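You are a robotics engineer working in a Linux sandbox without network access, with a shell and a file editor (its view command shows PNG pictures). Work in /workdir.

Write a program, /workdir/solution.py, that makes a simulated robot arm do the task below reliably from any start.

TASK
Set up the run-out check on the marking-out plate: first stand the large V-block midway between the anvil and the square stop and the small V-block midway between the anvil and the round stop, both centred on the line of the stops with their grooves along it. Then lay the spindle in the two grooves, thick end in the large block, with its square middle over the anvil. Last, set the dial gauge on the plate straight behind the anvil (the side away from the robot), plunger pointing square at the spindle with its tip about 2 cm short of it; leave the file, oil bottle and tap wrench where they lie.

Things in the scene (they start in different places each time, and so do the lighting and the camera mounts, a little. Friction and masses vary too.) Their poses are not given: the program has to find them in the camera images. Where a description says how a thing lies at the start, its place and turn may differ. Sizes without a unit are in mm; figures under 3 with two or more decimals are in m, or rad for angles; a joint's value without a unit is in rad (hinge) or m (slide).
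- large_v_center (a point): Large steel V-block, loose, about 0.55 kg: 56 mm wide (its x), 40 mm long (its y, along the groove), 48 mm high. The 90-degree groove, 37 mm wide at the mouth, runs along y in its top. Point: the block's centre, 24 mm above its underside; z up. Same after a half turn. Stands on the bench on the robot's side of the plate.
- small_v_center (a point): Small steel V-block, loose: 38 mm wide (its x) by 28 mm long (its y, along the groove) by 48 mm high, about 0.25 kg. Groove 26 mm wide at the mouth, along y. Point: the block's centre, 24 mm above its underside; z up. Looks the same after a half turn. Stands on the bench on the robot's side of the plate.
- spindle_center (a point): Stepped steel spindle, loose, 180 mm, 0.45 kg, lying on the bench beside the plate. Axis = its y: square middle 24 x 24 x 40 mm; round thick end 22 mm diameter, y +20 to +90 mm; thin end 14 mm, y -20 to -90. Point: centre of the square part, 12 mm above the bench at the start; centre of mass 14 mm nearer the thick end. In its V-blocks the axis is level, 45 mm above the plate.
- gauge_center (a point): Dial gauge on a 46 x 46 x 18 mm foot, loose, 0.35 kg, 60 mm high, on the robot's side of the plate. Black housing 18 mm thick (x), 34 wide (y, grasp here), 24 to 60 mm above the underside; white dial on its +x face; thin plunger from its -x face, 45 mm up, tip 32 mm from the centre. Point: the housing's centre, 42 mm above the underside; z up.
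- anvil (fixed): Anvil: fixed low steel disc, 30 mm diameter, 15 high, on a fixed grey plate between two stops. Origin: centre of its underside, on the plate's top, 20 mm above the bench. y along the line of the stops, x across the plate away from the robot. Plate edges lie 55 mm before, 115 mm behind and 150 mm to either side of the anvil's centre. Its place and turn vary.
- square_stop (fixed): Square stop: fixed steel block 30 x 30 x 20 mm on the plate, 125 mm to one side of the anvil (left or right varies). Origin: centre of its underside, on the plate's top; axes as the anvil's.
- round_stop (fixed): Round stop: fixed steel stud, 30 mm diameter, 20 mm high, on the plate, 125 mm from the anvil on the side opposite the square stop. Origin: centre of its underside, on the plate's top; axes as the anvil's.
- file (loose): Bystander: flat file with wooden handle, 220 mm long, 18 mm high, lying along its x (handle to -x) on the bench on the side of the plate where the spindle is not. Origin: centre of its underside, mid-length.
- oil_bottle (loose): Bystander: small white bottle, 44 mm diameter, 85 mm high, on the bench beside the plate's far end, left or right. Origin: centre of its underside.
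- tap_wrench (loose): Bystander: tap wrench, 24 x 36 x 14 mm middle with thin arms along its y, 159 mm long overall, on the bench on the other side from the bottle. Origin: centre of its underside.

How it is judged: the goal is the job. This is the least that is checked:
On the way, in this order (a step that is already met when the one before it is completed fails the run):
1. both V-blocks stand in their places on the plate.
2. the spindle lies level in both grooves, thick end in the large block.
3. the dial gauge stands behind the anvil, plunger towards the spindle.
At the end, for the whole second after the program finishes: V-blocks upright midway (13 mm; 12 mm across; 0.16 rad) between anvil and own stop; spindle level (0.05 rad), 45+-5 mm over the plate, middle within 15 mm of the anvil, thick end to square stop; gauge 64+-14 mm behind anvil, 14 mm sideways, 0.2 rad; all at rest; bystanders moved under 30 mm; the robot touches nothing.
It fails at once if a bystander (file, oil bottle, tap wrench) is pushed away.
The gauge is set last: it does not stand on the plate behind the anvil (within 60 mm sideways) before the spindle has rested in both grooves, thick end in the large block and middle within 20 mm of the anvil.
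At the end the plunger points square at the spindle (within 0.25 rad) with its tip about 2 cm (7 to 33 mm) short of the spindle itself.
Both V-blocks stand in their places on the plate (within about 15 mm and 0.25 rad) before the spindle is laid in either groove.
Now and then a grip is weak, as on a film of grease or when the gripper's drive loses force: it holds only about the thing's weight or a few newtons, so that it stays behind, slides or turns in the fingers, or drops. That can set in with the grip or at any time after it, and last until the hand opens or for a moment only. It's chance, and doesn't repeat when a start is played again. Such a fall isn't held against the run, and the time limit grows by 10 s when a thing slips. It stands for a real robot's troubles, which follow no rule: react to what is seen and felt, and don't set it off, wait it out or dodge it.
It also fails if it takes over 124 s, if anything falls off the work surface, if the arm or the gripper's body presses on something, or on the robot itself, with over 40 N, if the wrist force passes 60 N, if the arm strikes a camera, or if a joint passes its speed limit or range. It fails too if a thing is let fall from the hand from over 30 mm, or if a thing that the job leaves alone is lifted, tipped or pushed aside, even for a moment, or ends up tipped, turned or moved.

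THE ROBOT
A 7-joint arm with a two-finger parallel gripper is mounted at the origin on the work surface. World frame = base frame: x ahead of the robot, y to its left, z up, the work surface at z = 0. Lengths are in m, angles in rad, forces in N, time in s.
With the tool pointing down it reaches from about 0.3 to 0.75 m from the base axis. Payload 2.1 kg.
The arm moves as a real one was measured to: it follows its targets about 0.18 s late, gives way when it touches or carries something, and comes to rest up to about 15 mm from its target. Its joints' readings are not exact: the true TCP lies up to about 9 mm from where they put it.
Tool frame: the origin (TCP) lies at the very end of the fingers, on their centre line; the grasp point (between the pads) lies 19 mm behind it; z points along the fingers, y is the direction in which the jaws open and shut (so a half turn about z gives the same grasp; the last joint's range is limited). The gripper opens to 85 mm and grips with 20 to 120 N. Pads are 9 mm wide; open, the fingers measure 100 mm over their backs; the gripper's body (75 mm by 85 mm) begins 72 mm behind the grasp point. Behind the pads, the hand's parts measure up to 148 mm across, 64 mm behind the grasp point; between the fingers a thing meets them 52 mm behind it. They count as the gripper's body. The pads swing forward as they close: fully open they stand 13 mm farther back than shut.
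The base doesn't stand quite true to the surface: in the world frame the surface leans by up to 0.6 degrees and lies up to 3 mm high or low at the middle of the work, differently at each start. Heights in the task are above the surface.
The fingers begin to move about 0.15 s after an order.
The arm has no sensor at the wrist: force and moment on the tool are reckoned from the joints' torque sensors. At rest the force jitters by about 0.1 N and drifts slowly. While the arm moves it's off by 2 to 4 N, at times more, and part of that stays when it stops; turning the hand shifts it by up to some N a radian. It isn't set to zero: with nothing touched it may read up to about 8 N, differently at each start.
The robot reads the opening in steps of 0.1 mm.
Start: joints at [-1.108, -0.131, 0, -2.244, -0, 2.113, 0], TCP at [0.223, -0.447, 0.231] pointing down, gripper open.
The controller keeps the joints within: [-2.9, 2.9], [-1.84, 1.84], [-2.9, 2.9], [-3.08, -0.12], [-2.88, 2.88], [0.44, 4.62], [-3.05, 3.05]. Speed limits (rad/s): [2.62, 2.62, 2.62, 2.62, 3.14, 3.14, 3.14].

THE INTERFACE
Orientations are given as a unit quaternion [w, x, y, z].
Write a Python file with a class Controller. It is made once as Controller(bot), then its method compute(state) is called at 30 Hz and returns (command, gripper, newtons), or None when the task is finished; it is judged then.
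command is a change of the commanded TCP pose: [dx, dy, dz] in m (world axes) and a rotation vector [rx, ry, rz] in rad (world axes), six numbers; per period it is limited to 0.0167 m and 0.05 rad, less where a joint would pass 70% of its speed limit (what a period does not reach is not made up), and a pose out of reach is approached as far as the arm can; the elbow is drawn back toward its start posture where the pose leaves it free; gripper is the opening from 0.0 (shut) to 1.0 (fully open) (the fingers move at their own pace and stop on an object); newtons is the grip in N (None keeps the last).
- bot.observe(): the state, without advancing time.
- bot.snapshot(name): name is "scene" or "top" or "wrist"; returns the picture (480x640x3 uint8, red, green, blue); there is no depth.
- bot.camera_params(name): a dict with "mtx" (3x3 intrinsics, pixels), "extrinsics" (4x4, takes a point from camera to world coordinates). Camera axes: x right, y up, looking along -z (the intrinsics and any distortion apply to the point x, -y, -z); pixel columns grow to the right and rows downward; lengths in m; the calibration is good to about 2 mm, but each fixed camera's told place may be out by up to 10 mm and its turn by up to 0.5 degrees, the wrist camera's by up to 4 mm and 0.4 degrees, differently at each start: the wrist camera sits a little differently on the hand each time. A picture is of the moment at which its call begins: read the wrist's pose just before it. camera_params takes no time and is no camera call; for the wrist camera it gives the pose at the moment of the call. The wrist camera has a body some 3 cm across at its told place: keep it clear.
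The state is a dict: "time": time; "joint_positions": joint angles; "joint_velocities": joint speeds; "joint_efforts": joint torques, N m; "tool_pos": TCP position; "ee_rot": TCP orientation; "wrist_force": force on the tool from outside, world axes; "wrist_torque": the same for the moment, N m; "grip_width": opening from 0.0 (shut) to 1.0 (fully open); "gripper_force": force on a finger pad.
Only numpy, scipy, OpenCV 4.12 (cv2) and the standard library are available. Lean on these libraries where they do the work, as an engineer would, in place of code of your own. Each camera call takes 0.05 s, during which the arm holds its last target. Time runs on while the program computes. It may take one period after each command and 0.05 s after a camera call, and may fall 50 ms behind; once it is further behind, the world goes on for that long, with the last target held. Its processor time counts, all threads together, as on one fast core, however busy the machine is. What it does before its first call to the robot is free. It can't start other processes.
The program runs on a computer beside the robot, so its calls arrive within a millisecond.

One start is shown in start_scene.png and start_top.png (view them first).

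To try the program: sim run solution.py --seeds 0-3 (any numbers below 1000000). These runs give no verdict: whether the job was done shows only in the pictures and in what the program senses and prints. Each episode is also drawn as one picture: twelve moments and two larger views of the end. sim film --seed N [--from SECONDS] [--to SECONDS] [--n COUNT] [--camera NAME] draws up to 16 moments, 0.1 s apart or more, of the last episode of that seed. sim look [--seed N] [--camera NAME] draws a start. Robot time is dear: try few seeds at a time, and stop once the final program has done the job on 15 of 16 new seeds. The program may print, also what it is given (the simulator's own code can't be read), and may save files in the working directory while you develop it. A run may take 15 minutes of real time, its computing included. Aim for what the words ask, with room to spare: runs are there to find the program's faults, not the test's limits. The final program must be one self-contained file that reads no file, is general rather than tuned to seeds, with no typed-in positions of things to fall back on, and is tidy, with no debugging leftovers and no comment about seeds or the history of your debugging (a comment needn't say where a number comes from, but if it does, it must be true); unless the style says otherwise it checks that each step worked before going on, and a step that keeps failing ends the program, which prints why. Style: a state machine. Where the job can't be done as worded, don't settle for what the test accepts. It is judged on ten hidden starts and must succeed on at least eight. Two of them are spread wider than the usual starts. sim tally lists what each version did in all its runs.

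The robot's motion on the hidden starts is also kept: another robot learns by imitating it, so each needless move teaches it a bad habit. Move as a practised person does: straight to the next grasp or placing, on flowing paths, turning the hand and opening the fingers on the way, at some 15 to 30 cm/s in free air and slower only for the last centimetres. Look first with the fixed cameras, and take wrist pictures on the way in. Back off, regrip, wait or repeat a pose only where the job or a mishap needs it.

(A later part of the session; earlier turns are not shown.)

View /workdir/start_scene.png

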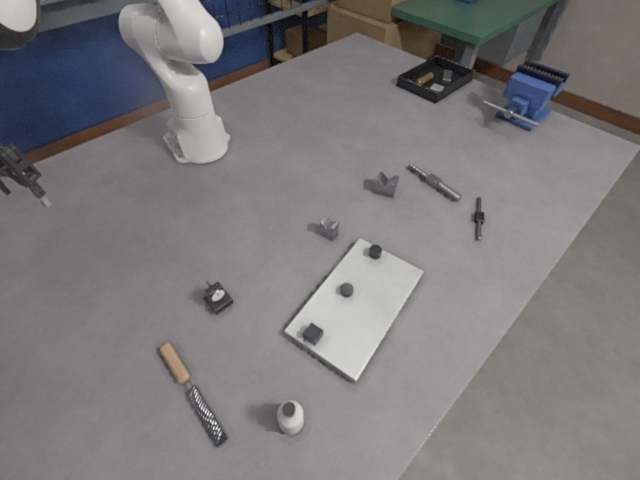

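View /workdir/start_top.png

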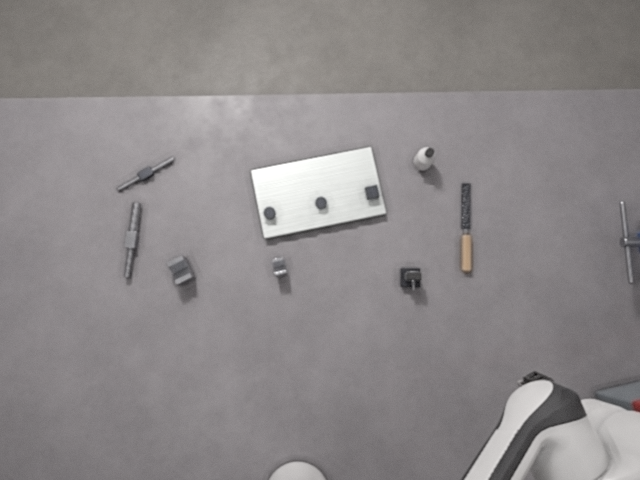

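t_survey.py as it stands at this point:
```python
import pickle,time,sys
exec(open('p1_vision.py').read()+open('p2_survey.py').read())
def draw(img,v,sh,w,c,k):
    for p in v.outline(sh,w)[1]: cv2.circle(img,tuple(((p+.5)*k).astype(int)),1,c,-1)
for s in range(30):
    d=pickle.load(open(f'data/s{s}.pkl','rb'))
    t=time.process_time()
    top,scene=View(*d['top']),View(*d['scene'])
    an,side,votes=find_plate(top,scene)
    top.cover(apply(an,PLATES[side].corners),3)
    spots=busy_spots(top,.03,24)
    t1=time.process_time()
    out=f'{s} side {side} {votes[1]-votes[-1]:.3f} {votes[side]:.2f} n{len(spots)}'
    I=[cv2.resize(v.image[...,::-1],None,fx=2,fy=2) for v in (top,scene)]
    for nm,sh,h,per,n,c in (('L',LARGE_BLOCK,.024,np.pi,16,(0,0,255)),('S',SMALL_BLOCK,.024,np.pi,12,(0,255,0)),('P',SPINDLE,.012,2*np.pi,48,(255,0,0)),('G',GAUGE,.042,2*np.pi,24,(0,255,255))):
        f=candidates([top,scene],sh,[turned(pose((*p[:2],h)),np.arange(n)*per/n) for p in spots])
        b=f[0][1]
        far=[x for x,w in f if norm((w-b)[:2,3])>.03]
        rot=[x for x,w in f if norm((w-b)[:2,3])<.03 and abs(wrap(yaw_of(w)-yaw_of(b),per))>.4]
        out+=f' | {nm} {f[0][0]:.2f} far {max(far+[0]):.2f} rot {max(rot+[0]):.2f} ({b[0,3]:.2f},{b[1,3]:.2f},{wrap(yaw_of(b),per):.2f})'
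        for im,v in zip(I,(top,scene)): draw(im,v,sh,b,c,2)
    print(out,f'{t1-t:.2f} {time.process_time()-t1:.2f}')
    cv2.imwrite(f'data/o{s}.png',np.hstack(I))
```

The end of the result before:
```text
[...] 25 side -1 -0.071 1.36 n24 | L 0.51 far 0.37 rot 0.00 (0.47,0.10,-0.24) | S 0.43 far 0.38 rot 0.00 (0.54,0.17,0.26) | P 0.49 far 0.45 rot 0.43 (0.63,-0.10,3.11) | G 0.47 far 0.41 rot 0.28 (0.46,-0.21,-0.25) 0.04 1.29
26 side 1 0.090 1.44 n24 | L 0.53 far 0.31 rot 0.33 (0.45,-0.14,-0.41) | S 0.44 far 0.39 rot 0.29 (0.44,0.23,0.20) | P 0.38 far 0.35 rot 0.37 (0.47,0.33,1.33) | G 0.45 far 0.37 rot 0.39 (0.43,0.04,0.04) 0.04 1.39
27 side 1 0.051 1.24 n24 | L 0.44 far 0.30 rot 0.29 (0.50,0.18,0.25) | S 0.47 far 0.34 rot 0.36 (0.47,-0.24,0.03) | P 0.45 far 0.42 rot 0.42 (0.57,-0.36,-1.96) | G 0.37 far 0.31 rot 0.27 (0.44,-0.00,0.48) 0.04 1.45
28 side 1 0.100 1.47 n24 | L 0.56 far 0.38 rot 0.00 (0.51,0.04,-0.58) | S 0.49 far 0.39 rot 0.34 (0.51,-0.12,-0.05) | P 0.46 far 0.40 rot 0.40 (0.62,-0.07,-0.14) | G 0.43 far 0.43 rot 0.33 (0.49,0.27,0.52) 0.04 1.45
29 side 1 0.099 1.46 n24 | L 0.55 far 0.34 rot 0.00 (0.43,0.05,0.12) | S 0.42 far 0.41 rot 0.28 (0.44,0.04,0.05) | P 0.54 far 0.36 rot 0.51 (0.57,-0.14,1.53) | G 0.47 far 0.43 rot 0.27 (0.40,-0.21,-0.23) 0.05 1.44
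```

```bash
cd /workdir; cat > t2.py <<'E'
import pickle
exec(open('p1_vision.py').read()+open('p2_survey.py').read())
C={0:(462,243),1:(270+500-500,0)}
o=[]
for s,(x,y) in {0:(462,243),1:(131,240),2:(438,230),3:(145,298),4:(200,238),6:(163,230),10:(125,263),11:(457,265),17:(417,235),20:(440,227)}.items():
    d=pickle.load(open(f'data/s{s}.pkl','rb'));v=View(*d['top'])
    a=v.image[y-50:y+50,x-20:x+20,::-1]
    e=v.edges[y-50:y+50,x-20:x+20]
    m=np.dstack([np.clip(e[...,0],0,1),abs(e[...,1]),np.clip(-e[...,0],0,1)])*255
    o.append(cv2.resize(np.vstack([a,m.astype(np.uint8)]),None,fx=5,fy=5,interpolation=cv2.INTER_CUBIC))
cv2.imwrite('m.png',np.hstack(o))
E
python3 t2.py
```

View /workdir/m.png

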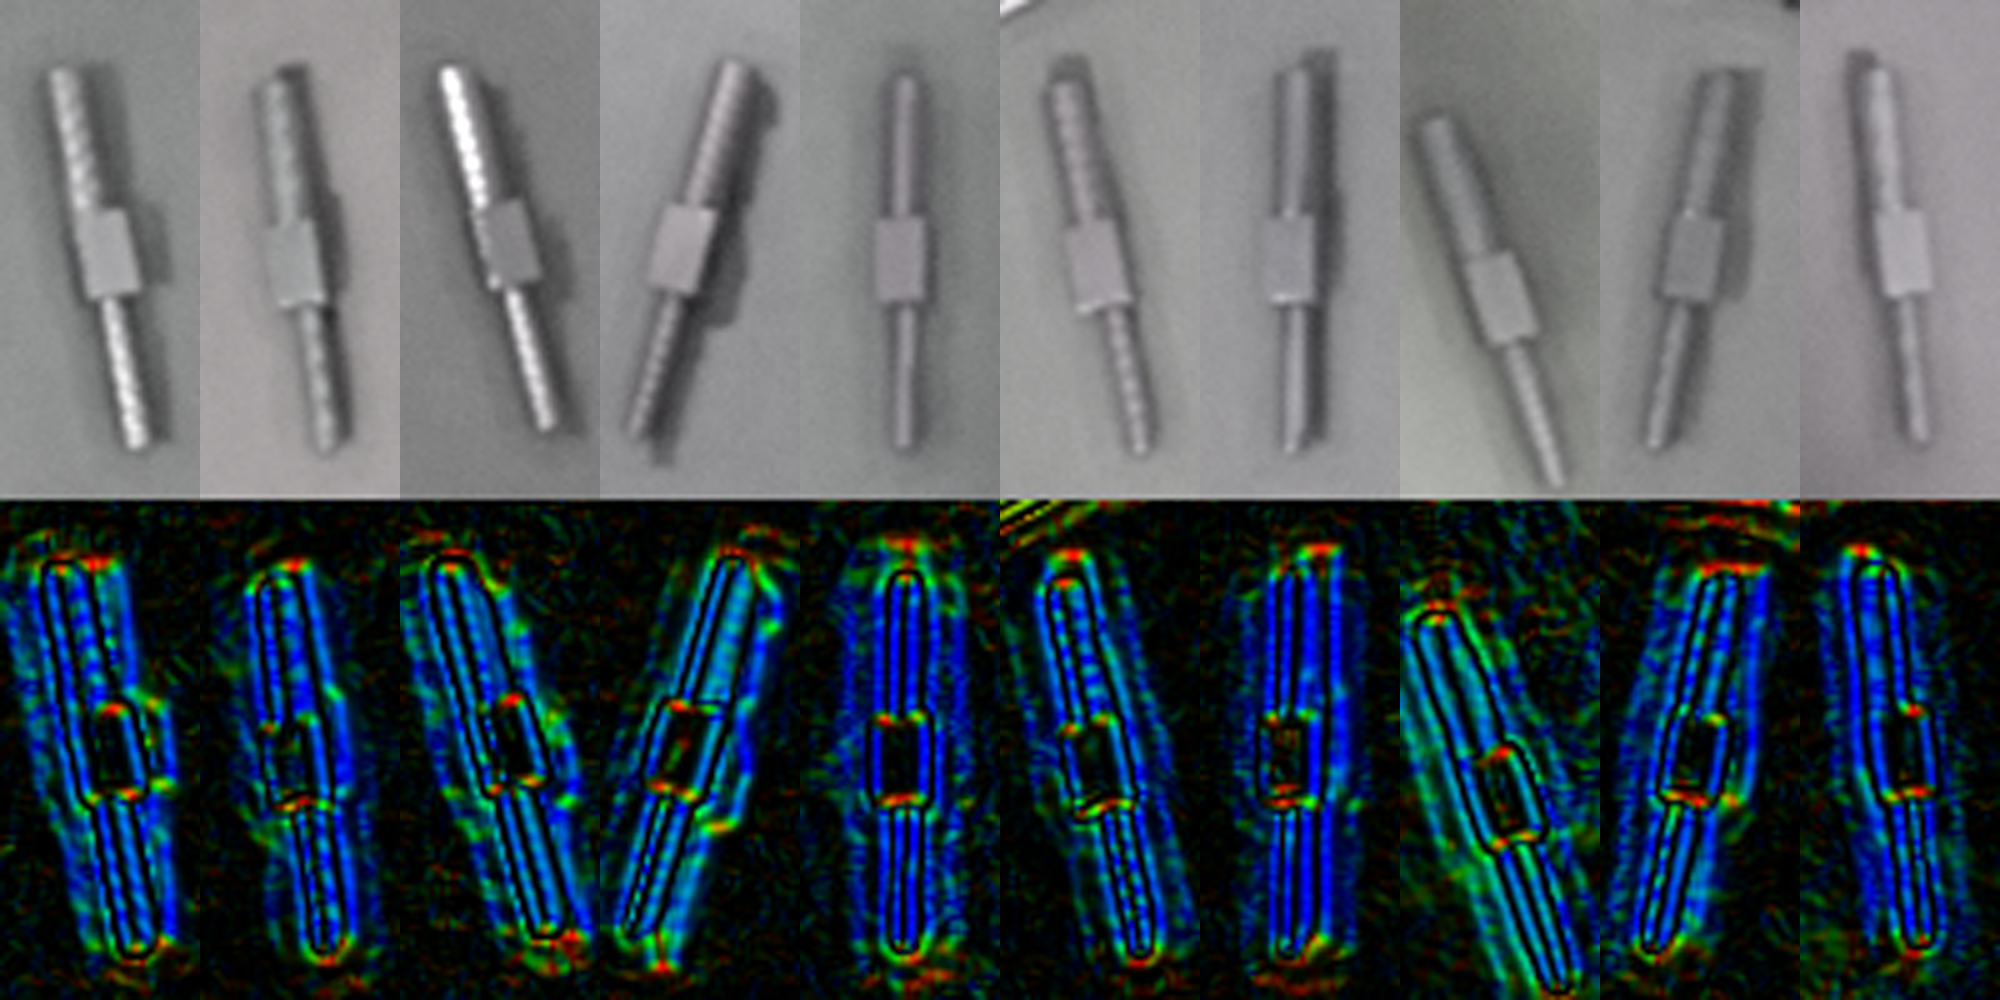

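```bash
cd /workdir; cat > fly.py <<'E'
import numpy as np, pickle
from scipy.spatial.transform import Rotation as R
class Controller:
    def __init__(s,bot): s.bot=bot; s.g=s.run(); s.log=[]; s.pics=[]; s.grip=1.
    def compute(s,st):
        s.st=st
        try: c=next(s.g)
        except StopIteration:
            pickle.dump((s.log,s.pics),open('/workdir/data/fly.pkl','wb')); return None
        s.log.append((st,s.cmd.copy(),s.grip)); return c,s.grip,60
    def snap(s):
        p=s.bot.camera_params('wrist'); st=s.bot.observe(); s.pics.append((s.bot.snapshot('wrist'),p,st))
    def go(s,g,T,hold=.7,mid=False):
        a=s.cmd.copy(); n=int(T*30)
        for i in range(1,n+1):
            u=i/n; c=a+(np.array(g)-a)*(10*u**3-15*u**4+6*u**5); d=c-s.cmd; s.cmd=c
            if mid and i==int(n*.7): s.snap()
            yield np.r_[d[:3],0,0,d[3]]
        for i in range(int(hold*30)): yield np.zeros(6)
    def run(s):
        s.cmd=np.r_[s.st['tool_pos'],-1.108]
        for x,y,a,z in ((.39,-.23,.18,.09),(.52,.03,-.39-1.57,.08),(.39,.2,.31-1.57,.08),(.6,-.1,-1.57,.08),(.52,-.40,.2,.06)):
            yield from s.go((x,y,.15,a),2,mid=True); s.snap()
            yield from s.go((x,y,z,a),.8); s.snap()
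        s.grip=.5
        yield from s.go((x,y,z+.003,a),.3,1); s.snap()
        s.grip=0
        yield from s.go((x+.003,y,z+.003,a),.3,1); s.snap()
        s.grip=1
        yield from s.go((x,y,z+.003,a),.3,1)
E
sim run fly.py --seeds 0; cat > t3.py <<'E'
import pickle,cv2,numpy as np
from scipy.spatial.transform import Rotation as R
np.set_printoptions(precision=1,suppress=True,linewidth=200)
log,pics=pickle.load(open('data/fly.pkl','rb'))
I=[p[0][...,::-1] for p in pics]+[pics[0][0]*0]
cv2.imwrite('m.png',np.vstack([np.hstack(I[i:i+3]) for i in range(0,9,3)]))
cv2.imwrite('m2.png',np.vstack([np.hstack(I[i:i+3]) for i in range(9,18,3)]))
T=np.array([l[0]['time'] for l in log]);C=np.array([l[1] for l in log])
for i in list(range(0,260,5))+list(range(260,len(log)-120,14))+list(range(len(log)-120,len(log),3)):
    st,c,g=log[i]; M=R.from_quat(st['ee_rot'],scalar_first=True).as_matrix()
    cl=np.array([np.interp(T[i]-.18,T,C[:,k]) for k in range(4)])
    print('%.2f'%T[i],c[:3]*1e3,'err',(st['tool_pos']-cl[:3])*1e3,'rot',np.r_[M[:2,2],np.arctan2(M[1,0],M[0,0])-cl[3]]*1e3,'F',st['wrist_force'],g,'%.3f %.1f'%(st['grip_width'],st['gripper_force']))
E
python3 t3.py
```

View /workdir/m.png

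View /workdir/m2.png

```text
seed 0: ran (27.05 s)
  peaks (forces smoothed over 0.04 s; joint_speed as a share of its limit): {'wrist_N': 1.36, 'joint_speed': 0.61}
seed 0 drawn, picture: /workdir/pics/film_33_0.png
1 run
0.00 [ 223.4 -447.8  232.2] err [-0. -0.  0.] rot [ 0.8 -1.6 -0.1] F [ 1.7  2.  -3.3] 1.0 1.000 0.0
0.17 [ 224.8 -445.9  231.5] err [ 0. -0.  0.] rot [ 0.8 -1.6 -0.1] F [ 1.8  2.  -3.2] 1.0 1.000 0.0
0.33 [ 231.1 -437.8  228.4] err [-0.7 -1.3  0.6] rot [ 0.7 -1.7 -8. ] F [ 0.8  1.2 -3.3] 1.0 1.000 0.0
0.50 [ 243.7 -421.2  222.2] err [-0.5 -4.7  2.3] rot [ -1.1   0.1 -27.7] F [-0.1  0.4 -3.5] 1.0 1.000 0.0
0.67 [ 262.6 -396.6  212.9] err [ 0.1 -7.6  1.8] rot [ -7.6   7.7 -41.3] F [-0.8  0.8 -2.8] 1.0 1.000 0.0
0.83 [ 286.1 -365.8  201.3] err [  0.9 -10.3   0.9] rot [-13.5   9.8 -52.5] F [-1.8  1.3 -1.7] 1.0 1.000 0.0
1.00 [ 311.9 -332.1  188.5] err [  1.3 -11.4   1. ] rot [-19.1   7.  -60.7] F [-2.5  1.2 -3.6] 1.0 1.000 0.0
1.17 [ 337.1 -299.1  176.1] err [  1.4 -11.1   1.4] rot [-23.4   1.3 -64.9] F [-4.2  0.9 -2.9] 1.0 1.000 0.0
1.33 [ 359.  -270.5  165.3] err [ 1.4 -9.5  1.3] rot [-23.5  -2.6 -65.9] F [-5.4  0.2 -3.1] 1.0 1.000 0.0
1.55 [ 375.6 -248.9  157.1] err [-2.  -8.8  3.3] rot [-21.1  -8.3 -79.9] F [-6.3 -0.7 -3.7] 1.0 1.000 0.0
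1.72 [ 385.6 -235.8  152.2] err [-1.9 -5.7  4.4] rot [-17.2 -13.  -51. ] F [-6.8 -1.3 -4. ] 1.0 1.000 0.0
1.88 [ 389.6 -230.6  150.2] err [-2.5 -4.6  5.8] rot [-14.3 -15.6 -45. ] F [-6.7 -1.5 -4. ] 1.0 1.000 0.0
2.05 [ 390. -230.  150.] err [-1.5 -2.7  5.1] rot [-13.4 -15.1 -34.1] F [-6.8 -1.6 -4.4] 1.0 1.000 0.0
2.22 [ 390. -230.  150.] err [-0.7 -1.6  4.1] rot [-13.4 -14.4 -24.6] F [-7.8 -1.6 -4.7] 1.0 1.000 0.0
2.38 [ 390. -230.  150.] err [-0.6 -1.5  4.1] rot [-12.7 -13.7 -21.7] F [-7.9 -1.7 -4.7] 1.0 1.000 0.0
2.55 [ 390. -230.  150.] err [-0.6 -1.6  4.2] rot [-11.9 -12.7 -21.5] F [-7.8 -1.8 -4.8] 1.0 1.000 0.0
2.72 [ 390. -230.  150.] err [-0.4 -1.4  4.3] rot [-11.1 -11.8 -21.5] F [-7.8 -1.5 -4.8] 1.0 1.000 0.0
2.93 [ 390.  -230.   146.1] err [-0.2 -1.2  4.5] rot [-10.2 -10.7 -21.3] F [-7.5 -1.9 -4.8] 1.0 1.000 0.0
3.10 [ 390.  -230.   129.2] err [ 0.2 -1.1  6. ] rot [ -8.3 -10.3 -21.1] F [-6.8 -1.4 -3.8] 1.0 1.000 0.0
3.27 [ 390.  -230.   106.5] err [ 0.8 -0.6 10.6] rot [ -4.   -9.2 -20.5] F [-6.8 -1.6 -1.4] 1.0 1.000 0.0
3.43 [ 390.  -230.    92.1] err [ 0.8  0.6 11.3] rot [ -1.9  -4.1 -20.2] F [-7.8 -1.8 -3.3] 1.0 1.000 0.0
3.60 [ 390. -230.   90.] err [0.6 1.7 6.2] rot [ -3.3   3.1 -20.7] F [-7.6 -1.6 -4. ] 1.0 1.000 0.0
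3.77 [ 390. -230.   90.] err [1.  2.  0.8] rot [ -4.8   6.8 -21.2] F [-7.2 -1.6 -3.8] 1.0 1.000 0.0
3.93 [ 390. -230.   90.] err [1.4 1.9 0.6] rot [ -3.7   6.5 -20.9] F [-7.6 -1.7 -3.7] 1.0 1.000 0.0
4.10 [ 390. -230.   90.] err [1.5 2.  0.6] rot [ -3.4   6.5 -20.7] F [-7.6 -1.7 -3.3] 1.0 1.000 0.0
4.27 [ 390. -230.   90.] err [1.6 2.  0.6] rot [ -3.3   6.5 -20.7] F [-7.5 -1.4 -3.4] 1.0 1.000 0.0
4.48 [ 390.7 -228.7   90.3] err [1.6 2.  0.6] rot [ -3.2   6.7 -20.6] F [-7.6 -1.4 -3.4] 1.0 1.000 0.0
4.65 [ 394.6 -220.8   92.1] err [1.3 1.4 0.4] rot [ -3.2   6.7 -11. ] F [-7.7 -1.7 -3.5] 1.0 1.000 0.0
4.82 [ 403.5 -203.1   96.2] err [-0.2 -2.1 -1.3] rot [-3.2  6.7 12.2] F [-7.8 -2.8 -4. ] 1.0 1.000 0.0
4.98 [ 417.3 -175.4  102.6] err [-1.6 -6.4 -4.8] rot [-2.9  6.  34.9] F [-7.5 -3.  -4.3] 1.0 1.000 0.0
5.15 [ 435.1 -139.9  110.8] err [-1.2 -8.8 -7.8] rot [ 2.4  1.4 65.5] F [-7.1 -1.6 -3.8] 1.0 1.000 0.0
5.32 [ 455. -100.  120.] err [-1.9 -8.9 -8.9] rot [  6.   -3.4 129.6] F [-4.3  0.4 -5.7] 1.0 1.000 0.0
5.48 [474.9 -60.1 129.2] err [-2.6 -8.7 -7.9] rot [  8.4  -6.8 232.3] F [-2.6  1.  -4.8] 1.0 1.000 0.0
5.65 [492.7 -24.6 137.4] err [-4.1 -8.2 -5.2] rot [ 12.4  -8.5 334.4] F [-1.4  1.2 -4.1] 1.0 1.000 0.0
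5.87 [506.5   3.1 143.8] err [-8.  -7.9  0. ] rot [ 19.   -7.8 400.1] F [ 2.3  2.2 -3.2] 1.0 1.000 0.0
6.03 [515.4  20.8 147.9] err [-7.4 -4.1  1.8] rot [ 19.2  -2.5 329. ] F [ 2.9  1.4 -4.2] 1.0 1.000 0.0
6.20 [519.3  28.7 149.7] err [-7.4 -3.   1. ] rot [ 17.4   5.1 312.4] F [ 5.1 -0.1 -3.7] 1.0 1.000 0.0
6.37 [520.  30. 150.] err [-5.9  1.3  0.4] rot [ 14.9  10.5 289.6] F [ 5.3  0.2 -3.6] 1.0 1.000 0.0
6.53 [520.  30. 150.] err [-4.6  3.2 -0. ] rot [ 13.   12.3 267.5] F [ 4.7 -0.6 -3.3] 1.0 1.000 0.0
6.70 [520.  30. 150.] err [-4.2  2.  -0.3] rot [ 12.   12.5 256.2] F [ 4.8  0.6 -3.5] 1.0 1.000 0.0
6.87 [520.  30. 150.] err [-4.2  1.2 -0.3] rot [ 11.7  12.3 253.2] F [ 4.3  1.  -3.8] 1.0 1.000 0.0
7.03 [520.  30. 150.] err [-4.1  1.4 -0.3] rot [ 11.7  12.1 252.8] F [ 4.5  0.7 -3.8] 1.0 1.000 0.0
7.25 [520.   30.  147.5] err [-4.2  1.5 -0.3] rot [ 11.7  11.8 252.9] F [ 4.3  1.  -3.8] 1.0 1.000 0.0
7.42 [520.   30.  130.7] err [-4.5  1.5  0.7] rot [  9.8  12.  252.6] F [ 4.5  0.6 -3.3] 1.0 1.000 0.0
7.58 [520.   30.  104.3] err [-5.4  1.5  7.7] rot [  0.4  12.1 251.7] F [ 5.9  0.9 -2.2] 1.0 1.000 0.0
7.75 [520.   30.   84.5] err [-2.2  1.5 12.7] rot [ -3.   12.7 251.1] F [ 5.9  0.6 -2.7] 1.0 1.000 0.0
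7.92 [520.  30.  80.] err [-1.3  1.6  7.3] rot [ -9.   14.7 250.7] F [ 6.   1.  -3.6] 1.0 1.000 0.0
8.08 [520.  30.  80.] err [-1.2  2.  -0.6] rot [-13.6  16.5 250.5] F [ 6.   0.7 -3.3] 1.0 1.000 0.0
8.25 [520.  30.  80.] err [-0.8  2.1 -1.5] rot [-12.6  15.4 251.2] F [ 5.5  0.3 -2. ] 1.0 1.000 0.0
8.42 [520.  30.  80.] err [-0.7  2.1 -1.6] rot [-12.   13.9 251.9] F [ 5.3  0.4 -2.3] 1.0 1.000 0.0
8.58 [520.  30.  80.] err [-0.6  1.9 -1.7] rot [-11.9  12.5 252.1] F [ 5.3  0.7 -2.4] 1.0 1.000 0.0
8.80 [519.7  30.5  80.2] err [-0.6  1.5 -1.8] rot [-11.8  10.9 252.2] F [ 5.4  0.5 -2.4] 1.0 1.000 0.0
8.97 [516.5  34.5  81.9] err [-0.4  1.3 -2. ] rot [-11.9   9.9 251.6] F [ 5.1  0.1 -2.5] 1.0 1.000 0.0
9.43 [482.4  79.1 100.2] err [11.8 -0.3 -7.2] rot [ -7.3   6.2 209.3] F [ 4.9 -1.3 -4.8] 1.0 1.000 0.0
9.90 [427.6 150.9 129.8] err [16.8 -1.  -7. ] rot [  0.7 -10.6 201.5] F [ 3.6  0.5 -3.4] 1.0 1.000 0.0
10.42 [393.5 195.5 148.1] err [12.6 -0.6 -4.1] rot [  5.5 -14.5 208.8] F [ 1.9  1.6 -3.9] 1.0 1.000 0.0
10.88 [390. 200. 150.] err [ 9.4  2.2 -3.1] rot [  8.1 -15.8 223. ] F [ 1.1  2.  -2.9] 1.0 1.000 0.0
11.35 [390. 200. 150.] err [ 9.   1.9 -3.3] rot [  5.5 -11.7 223.4] F [ 0.7  2.1 -4.1] 1.0 1.000 0.0
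11.87 [390. 200. 115.] err [5.1 1.  2.4] rot [ -1.3 -10.5 223.8] F [ 1.3  2.7 -3.2] 1.0 1.000 0.0
12.33 [390. 200.  80.] err [-1.1  0.9  5. ] rot [-10.4   2.  223.4] F [ 0.3  3.3 -2.7] 1.0 1.000 0.0
12.80 [390. 200.  80.] err [-1.   1.7 -0.8] rot [-13.2   3.6 223.9] F [ 1.1  2.9 -2.5] 1.0 1.000 0.0
13.32 [395.6 192.   81.9] err [-1.1  1.7 -0.9] rot [-13.1   3.6 224. ] F [ 0.6  2.6 -2.8] 1.0 1.000 0.0
13.78 [450.7 113.3 100.2] err [-7.4 10.1 -6.1] rot [  0.5   7.9 219.6] F [ 0.3  4.8 -4.1] 1.0 1.000 0.0
14.25 [539.3 -13.3 129.8] err [-11.9  10.4   2.5] rot [ 22.5   9.  221.5] F [ 1.8  3.7 -3.6] 1.0 1.000 0.0
14.77 [594.4 -92.  148.1] err [-11.8   2.9   1.3] rot [ 16.4 -20.  229.2] F [ 2.6  3.3 -3.9] 1.0 1.000 0.0
15.23 [ 600. -100.  150.] err [-5.7 -2.7  0.2] rot [  8.8 -24.9 225.7] F [ 1.8  1.5 -3.2] 1.0 1.000 0.0
15.70 [ 600. -100.  150.] err [-4.2 -0.1 -0.1] rot [  8.5 -19.  228.6] F [ 2.   0.8 -3.7] 1.0 1.000 0.0
16.22 [ 600. -100.  115.] err [-5.3  0.9  4.5] rot [  2.  -12.8 228.4] F [ 2.4  1.6 -1.8] 1.0 1.000 0.0
16.68 [ 600. -100.   80.] err [-1.2 -0.9  2.9] rot [-12.9 -17.1 230.8] F [ 2.4  2.1 -4.2] 1.0 1.000 0.0
17.15 [ 600. -100.   80.] err [-0.3 -0.6 -1.9] rot [-11.6 -13.  230. ] F [ 2.6  1.3 -3.6] 1.0 1.000 0.0
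17.67 [ 597.9 -108.    81.9] err [-0.   0.7 -2.3] rot [-10.8  -8.2 226.3] F [ 2.4  0.6 -3.9] 1.0 1.000 0.0
18.13 [ 576.9 -186.7  100.2] err [ 7.1  6.5 -6. ] rot [  1.3  -3.  182.6] F [ 2.3  4.8 -4.5] 1.0 1.000 0.0
18.60 [ 543.1 -313.3  129.8] err [ 2.5  6.2 -6.6] rot [ 9.7 -6.6 92.6] F [-3.2  2.6 -4.6] 1.0 1.000 0.0
19.12 [ 522.1 -392.   148.1] err [-3.6  8.7  2.5] rot [ 14.7  -7.2 109.6] F [-6.5  0.7 -3.4] 1.0 1.000 0.0
19.58 [ 520. -400.  150.] err [-2.4  5.4  0.9] rot [ 14.   -3.5 155.9] F [-6.6 -1.3 -3.6] 1.0 1.000 0.0
20.05 [ 520. -400.  150.] err [-0.9  6.3  0.9] rot [ 14.2  -2.4 168.8] F [-7.8 -2.2 -3.2] 1.0 1.000 0.0
20.57 [ 520. -400.  105.] err [-2.   7.2  6.3] rot [  7.3   3.1 169.4] F [-7.  -2.6 -1.7] 1.0 1.000 0.0
21.03 [ 520. -400.   60.] err [1.9 5.  2.3] rot [ -1.2  13.1 168.7] F [-7.2 -2.7 -3.9] 1.0 1.000 0.0
21.50 [ 520. -400.   60.] err [ 2.7  4.5 -2.6] rot [  0.5  12.1 169.2] F [-8.1 -2.4 -2.6] 1.0 1.000 0.0
21.60 [ 520. -400.   60.] err [ 2.7  4.5 -2.6] rot [  0.5  12.1 169.3] F [-7.8 -2.6 -2.4] 1.0 1.000 0.0
21.70 [ 520. -400.   60.] err [ 2.7  4.5 -2.6] rot [  0.6  12.1 169.5] F [-8.1 -2.5 -2.7] 0.5 1.000 0.0
21.85 [ 520.  -400.    61.2] err [ 2.7  4.4 -2.6] rot [  0.6  12.  169.6] F [-7.9 -2.4 -2.5] 0.5 1.000 0.0
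21.95 [ 520.  -400.    62.8] err [ 2.7  4.4 -2.7] rot [  0.7  12.  169.7] F [-8.1 -2.5 -3. ] 0.5 0.930 0.0
22.05 [ 520. -400.   63.] err [ 2.9  4.3 -3.5] rot [  1.3  11.4 169.8] F [-8.3 -2.2 -2.9] 0.5 0.755 0.0
22.15 [ 520. -400.   63.] err [ 3.2  4.  -3.9] rot [  2.5  10.5 169.9] F [-8.2 -2.3 -3.7] 0.5 0.580 0.0
22.25 [ 520. -400.   63.] err [ 3.5  3.8 -3.2] rot [  3.5   9.7 170. ] F [-8.3 -2.4 -4. ] 0.5 0.500 0.0
22.35 [ 520. -400.   63.] err [ 3.6  3.7 -2.8] rot [  3.9   9.4 170.1] F [-8.1 -2.  -4. ] 0.5 0.500 0.0
22.45 [ 520. -400.   63.] err [ 3.6  3.7 -2.8] rot [  3.9   9.4 170.2] F [-8.  -2.1 -4. ] 0.5 0.500 0.0
22.55 [ 520. -400.   63.] err [ 3.6  3.7 -2.8] rot [  3.9   9.4 170.2] F [-8.1 -2.2 -4.3] 0.5 0.500 0.0
22.65 [ 520. -400.   63.] err [ 3.5  3.6 -2.8] rot [  3.9   9.3 170.3] F [-8.  -2.4 -3.9] 0.5 0.500 0.0
22.75 [ 520. -400.   63.] err [ 3.5  3.6 -2.8] rot [  3.8   9.3 170.3] F [-7.8 -2.1 -4.2] 0.5 0.500 0.0
22.85 [ 520. -400.   63.] err [ 3.4  3.5 -2.8] rot [  3.8   9.2 170.3] F [-7.8 -1.9 -4.1] 0.5 0.500 0.0
22.95 [ 520. -400.   63.] err [ 3.4  3.4 -2.8] rot [  3.8   9.2 170.4] F [-7.8 -2.  -4. ] 0.5 0.500 0.0
23.05 [ 520. -400.   63.] err [ 3.3  3.4 -2.8] rot [  3.7   9.1 170.4] F [-7.9 -2.2 -3.8] 0 0.500 0.0
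23.20 [ 521.2 -400.    63. ] err [ 3.3  3.3 -2.8] rot [  3.7   9.1 170.4] F [-8.  -2.1 -3.9] 0 0.500 0.0
23.30 [ 522.8 -400.    63. ] err [ 3.1  3.3 -2.8] rot [  3.7   9.1 170.5] F [-7.8 -2.1 -4. ] 0 0.430 0.0
23.40 [ 523. -400.   63.] err [ 1.9  3.5 -2.8] rot [  3.7   9.1 170.8] F [-7.9 -2.3 -4. ] 0 0.255 0.0
23.50 [ 523. -400.   63.] err [ 0.9  3.9 -2.8] rot [  3.7   9.1 171.6] F [-7.9 -2.4 -3.8] 0 0.080 0.0
23.60 [ 523. -400.   63.] err [ 1.   4.3 -2.8] rot [  3.7   9.1 172.3] F [-7.8 -2.7 -3.8] 0 0.000 0.0
23.70 [ 523. -400.   63.] err [ 1.1  4.5 -2.8] rot [  3.7   9.1 172.6] F [-8.1 -3.2 -3.5] 0 0.000 0.0
23.80 [ 523. -400.   63.] err [ 1.2  4.5 -2.8] rot [  3.7   9.1 172.6] F [-8.1 -3.2 -3.7] 0 0.000 0.0
23.90 [ 523. -400.   63.] err [ 1.1  4.4 -2.8] rot [  3.6   9.1 172.6] F [-8.1 -3.  -3.7] 0 0.000 0.0
24.00 [ 523. -400.   63.] err [ 1.1  4.4 -2.8] rot [  3.6   9.1 172.6] F [-8.3 -3.2 -3.9] 0 0.000 0.0
24.10 [ 523. -400.   63.] err [ 1.1  4.4 -2.8] rot [  3.6   9.  172.5] F [-8.  -3.3 -3.9] 0 0.000 0.0
24.20 [ 523. -400.   63.] err [ 1.1  4.4 -2.8] rot [  3.6   9.  172.5] F [-7.9 -3.2 -3.9] 0 0.000 0.0
24.30 [ 523. -400.   63.] err [ 1.1  4.3 -2.8] rot [  3.5   8.9 172.5] F [-7.8 -3.3 -3.9] 0 0.000 0.0
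24.40 [ 523. -400.   63.] err [ 1.   4.3 -2.8] rot [  3.4   8.8 172.5] F [-7.9 -3.3 -4. ] 1 0.000 0.0
24.55 [ 521.8 -400.    63. ] err [ 1.   4.3 -2.8] rot [  3.4   8.7 172.5] F [-7.7 -3.3 -4.1] 1 0.000 0.0
24.65 [ 520.2 -400.    63. ] err [ 1.2  4.2 -2.8] rot [  3.3   8.6 172.4] F [-8.2 -3.1 -3.7] 1 0.070 0.0
24.75 [ 520. -400.   63.] err [ 2.2  3.8 -2.8] rot [  3.1   8.3 171.9] F [-8.4 -2.8 -3.8] 1 0.245 0.0
24.85 [ 520. -400.   63.] err [ 3.1  3.3 -2.8] rot [  2.7   7.9 171.4] F [-8.1 -2.8 -3.8] 1 0.420 0.0
24.95 [ 520. -400.   63.] err [ 3.   2.9 -2.8] rot [  2.6   7.7 171.2] F [-7.9 -2.7 -3.8] 1 0.596 0.0
25.05 [ 520. -400.   63.] err [ 2.9  2.8 -2.8] rot [  2.5   7.6 171.2] F [-7.7 -2.7 -3.7] 1 0.772 0.0
25.15 [ 520. -400.   63.] err [ 2.9  2.8 -2.8] rot [  2.5   7.6 171.2] F [-7.9 -2.6 -3.8] 1 0.948 0.0
25.25 [ 520. -400.   63.] err [ 2.9  2.8 -2.8] rot [  2.5   7.6 171.2] F [-7.9 -2.8 -4. ] 1 1.000 0.0
25.35 [ 520. -400.   63.] err [ 2.9  2.8 -2.8] rot [  2.5   7.6 171.2] F [-8.1 -2.7 -3.9] 1 1.000 0.0
25.45 [ 520. -400.   63.] err [ 2.9  2.8 -2.8] rot [  2.5   7.6 171.2] F [-7.8 -2.7 -3.8] 1 1.000 0.0
25.55 [ 520. -400.   63.] err [ 2.9  2.8 -2.8] rot [  2.5   7.6 171.3] F [-8.  -2.9 -3.8] 1 1.000 0.0
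25.65 [ 520. -400.   63.] err [ 2.9  2.8 -2.8] rot [  2.5   7.6 171.3] F [-7.8 -2.7 -3.8] 1 1.000 0.0
```

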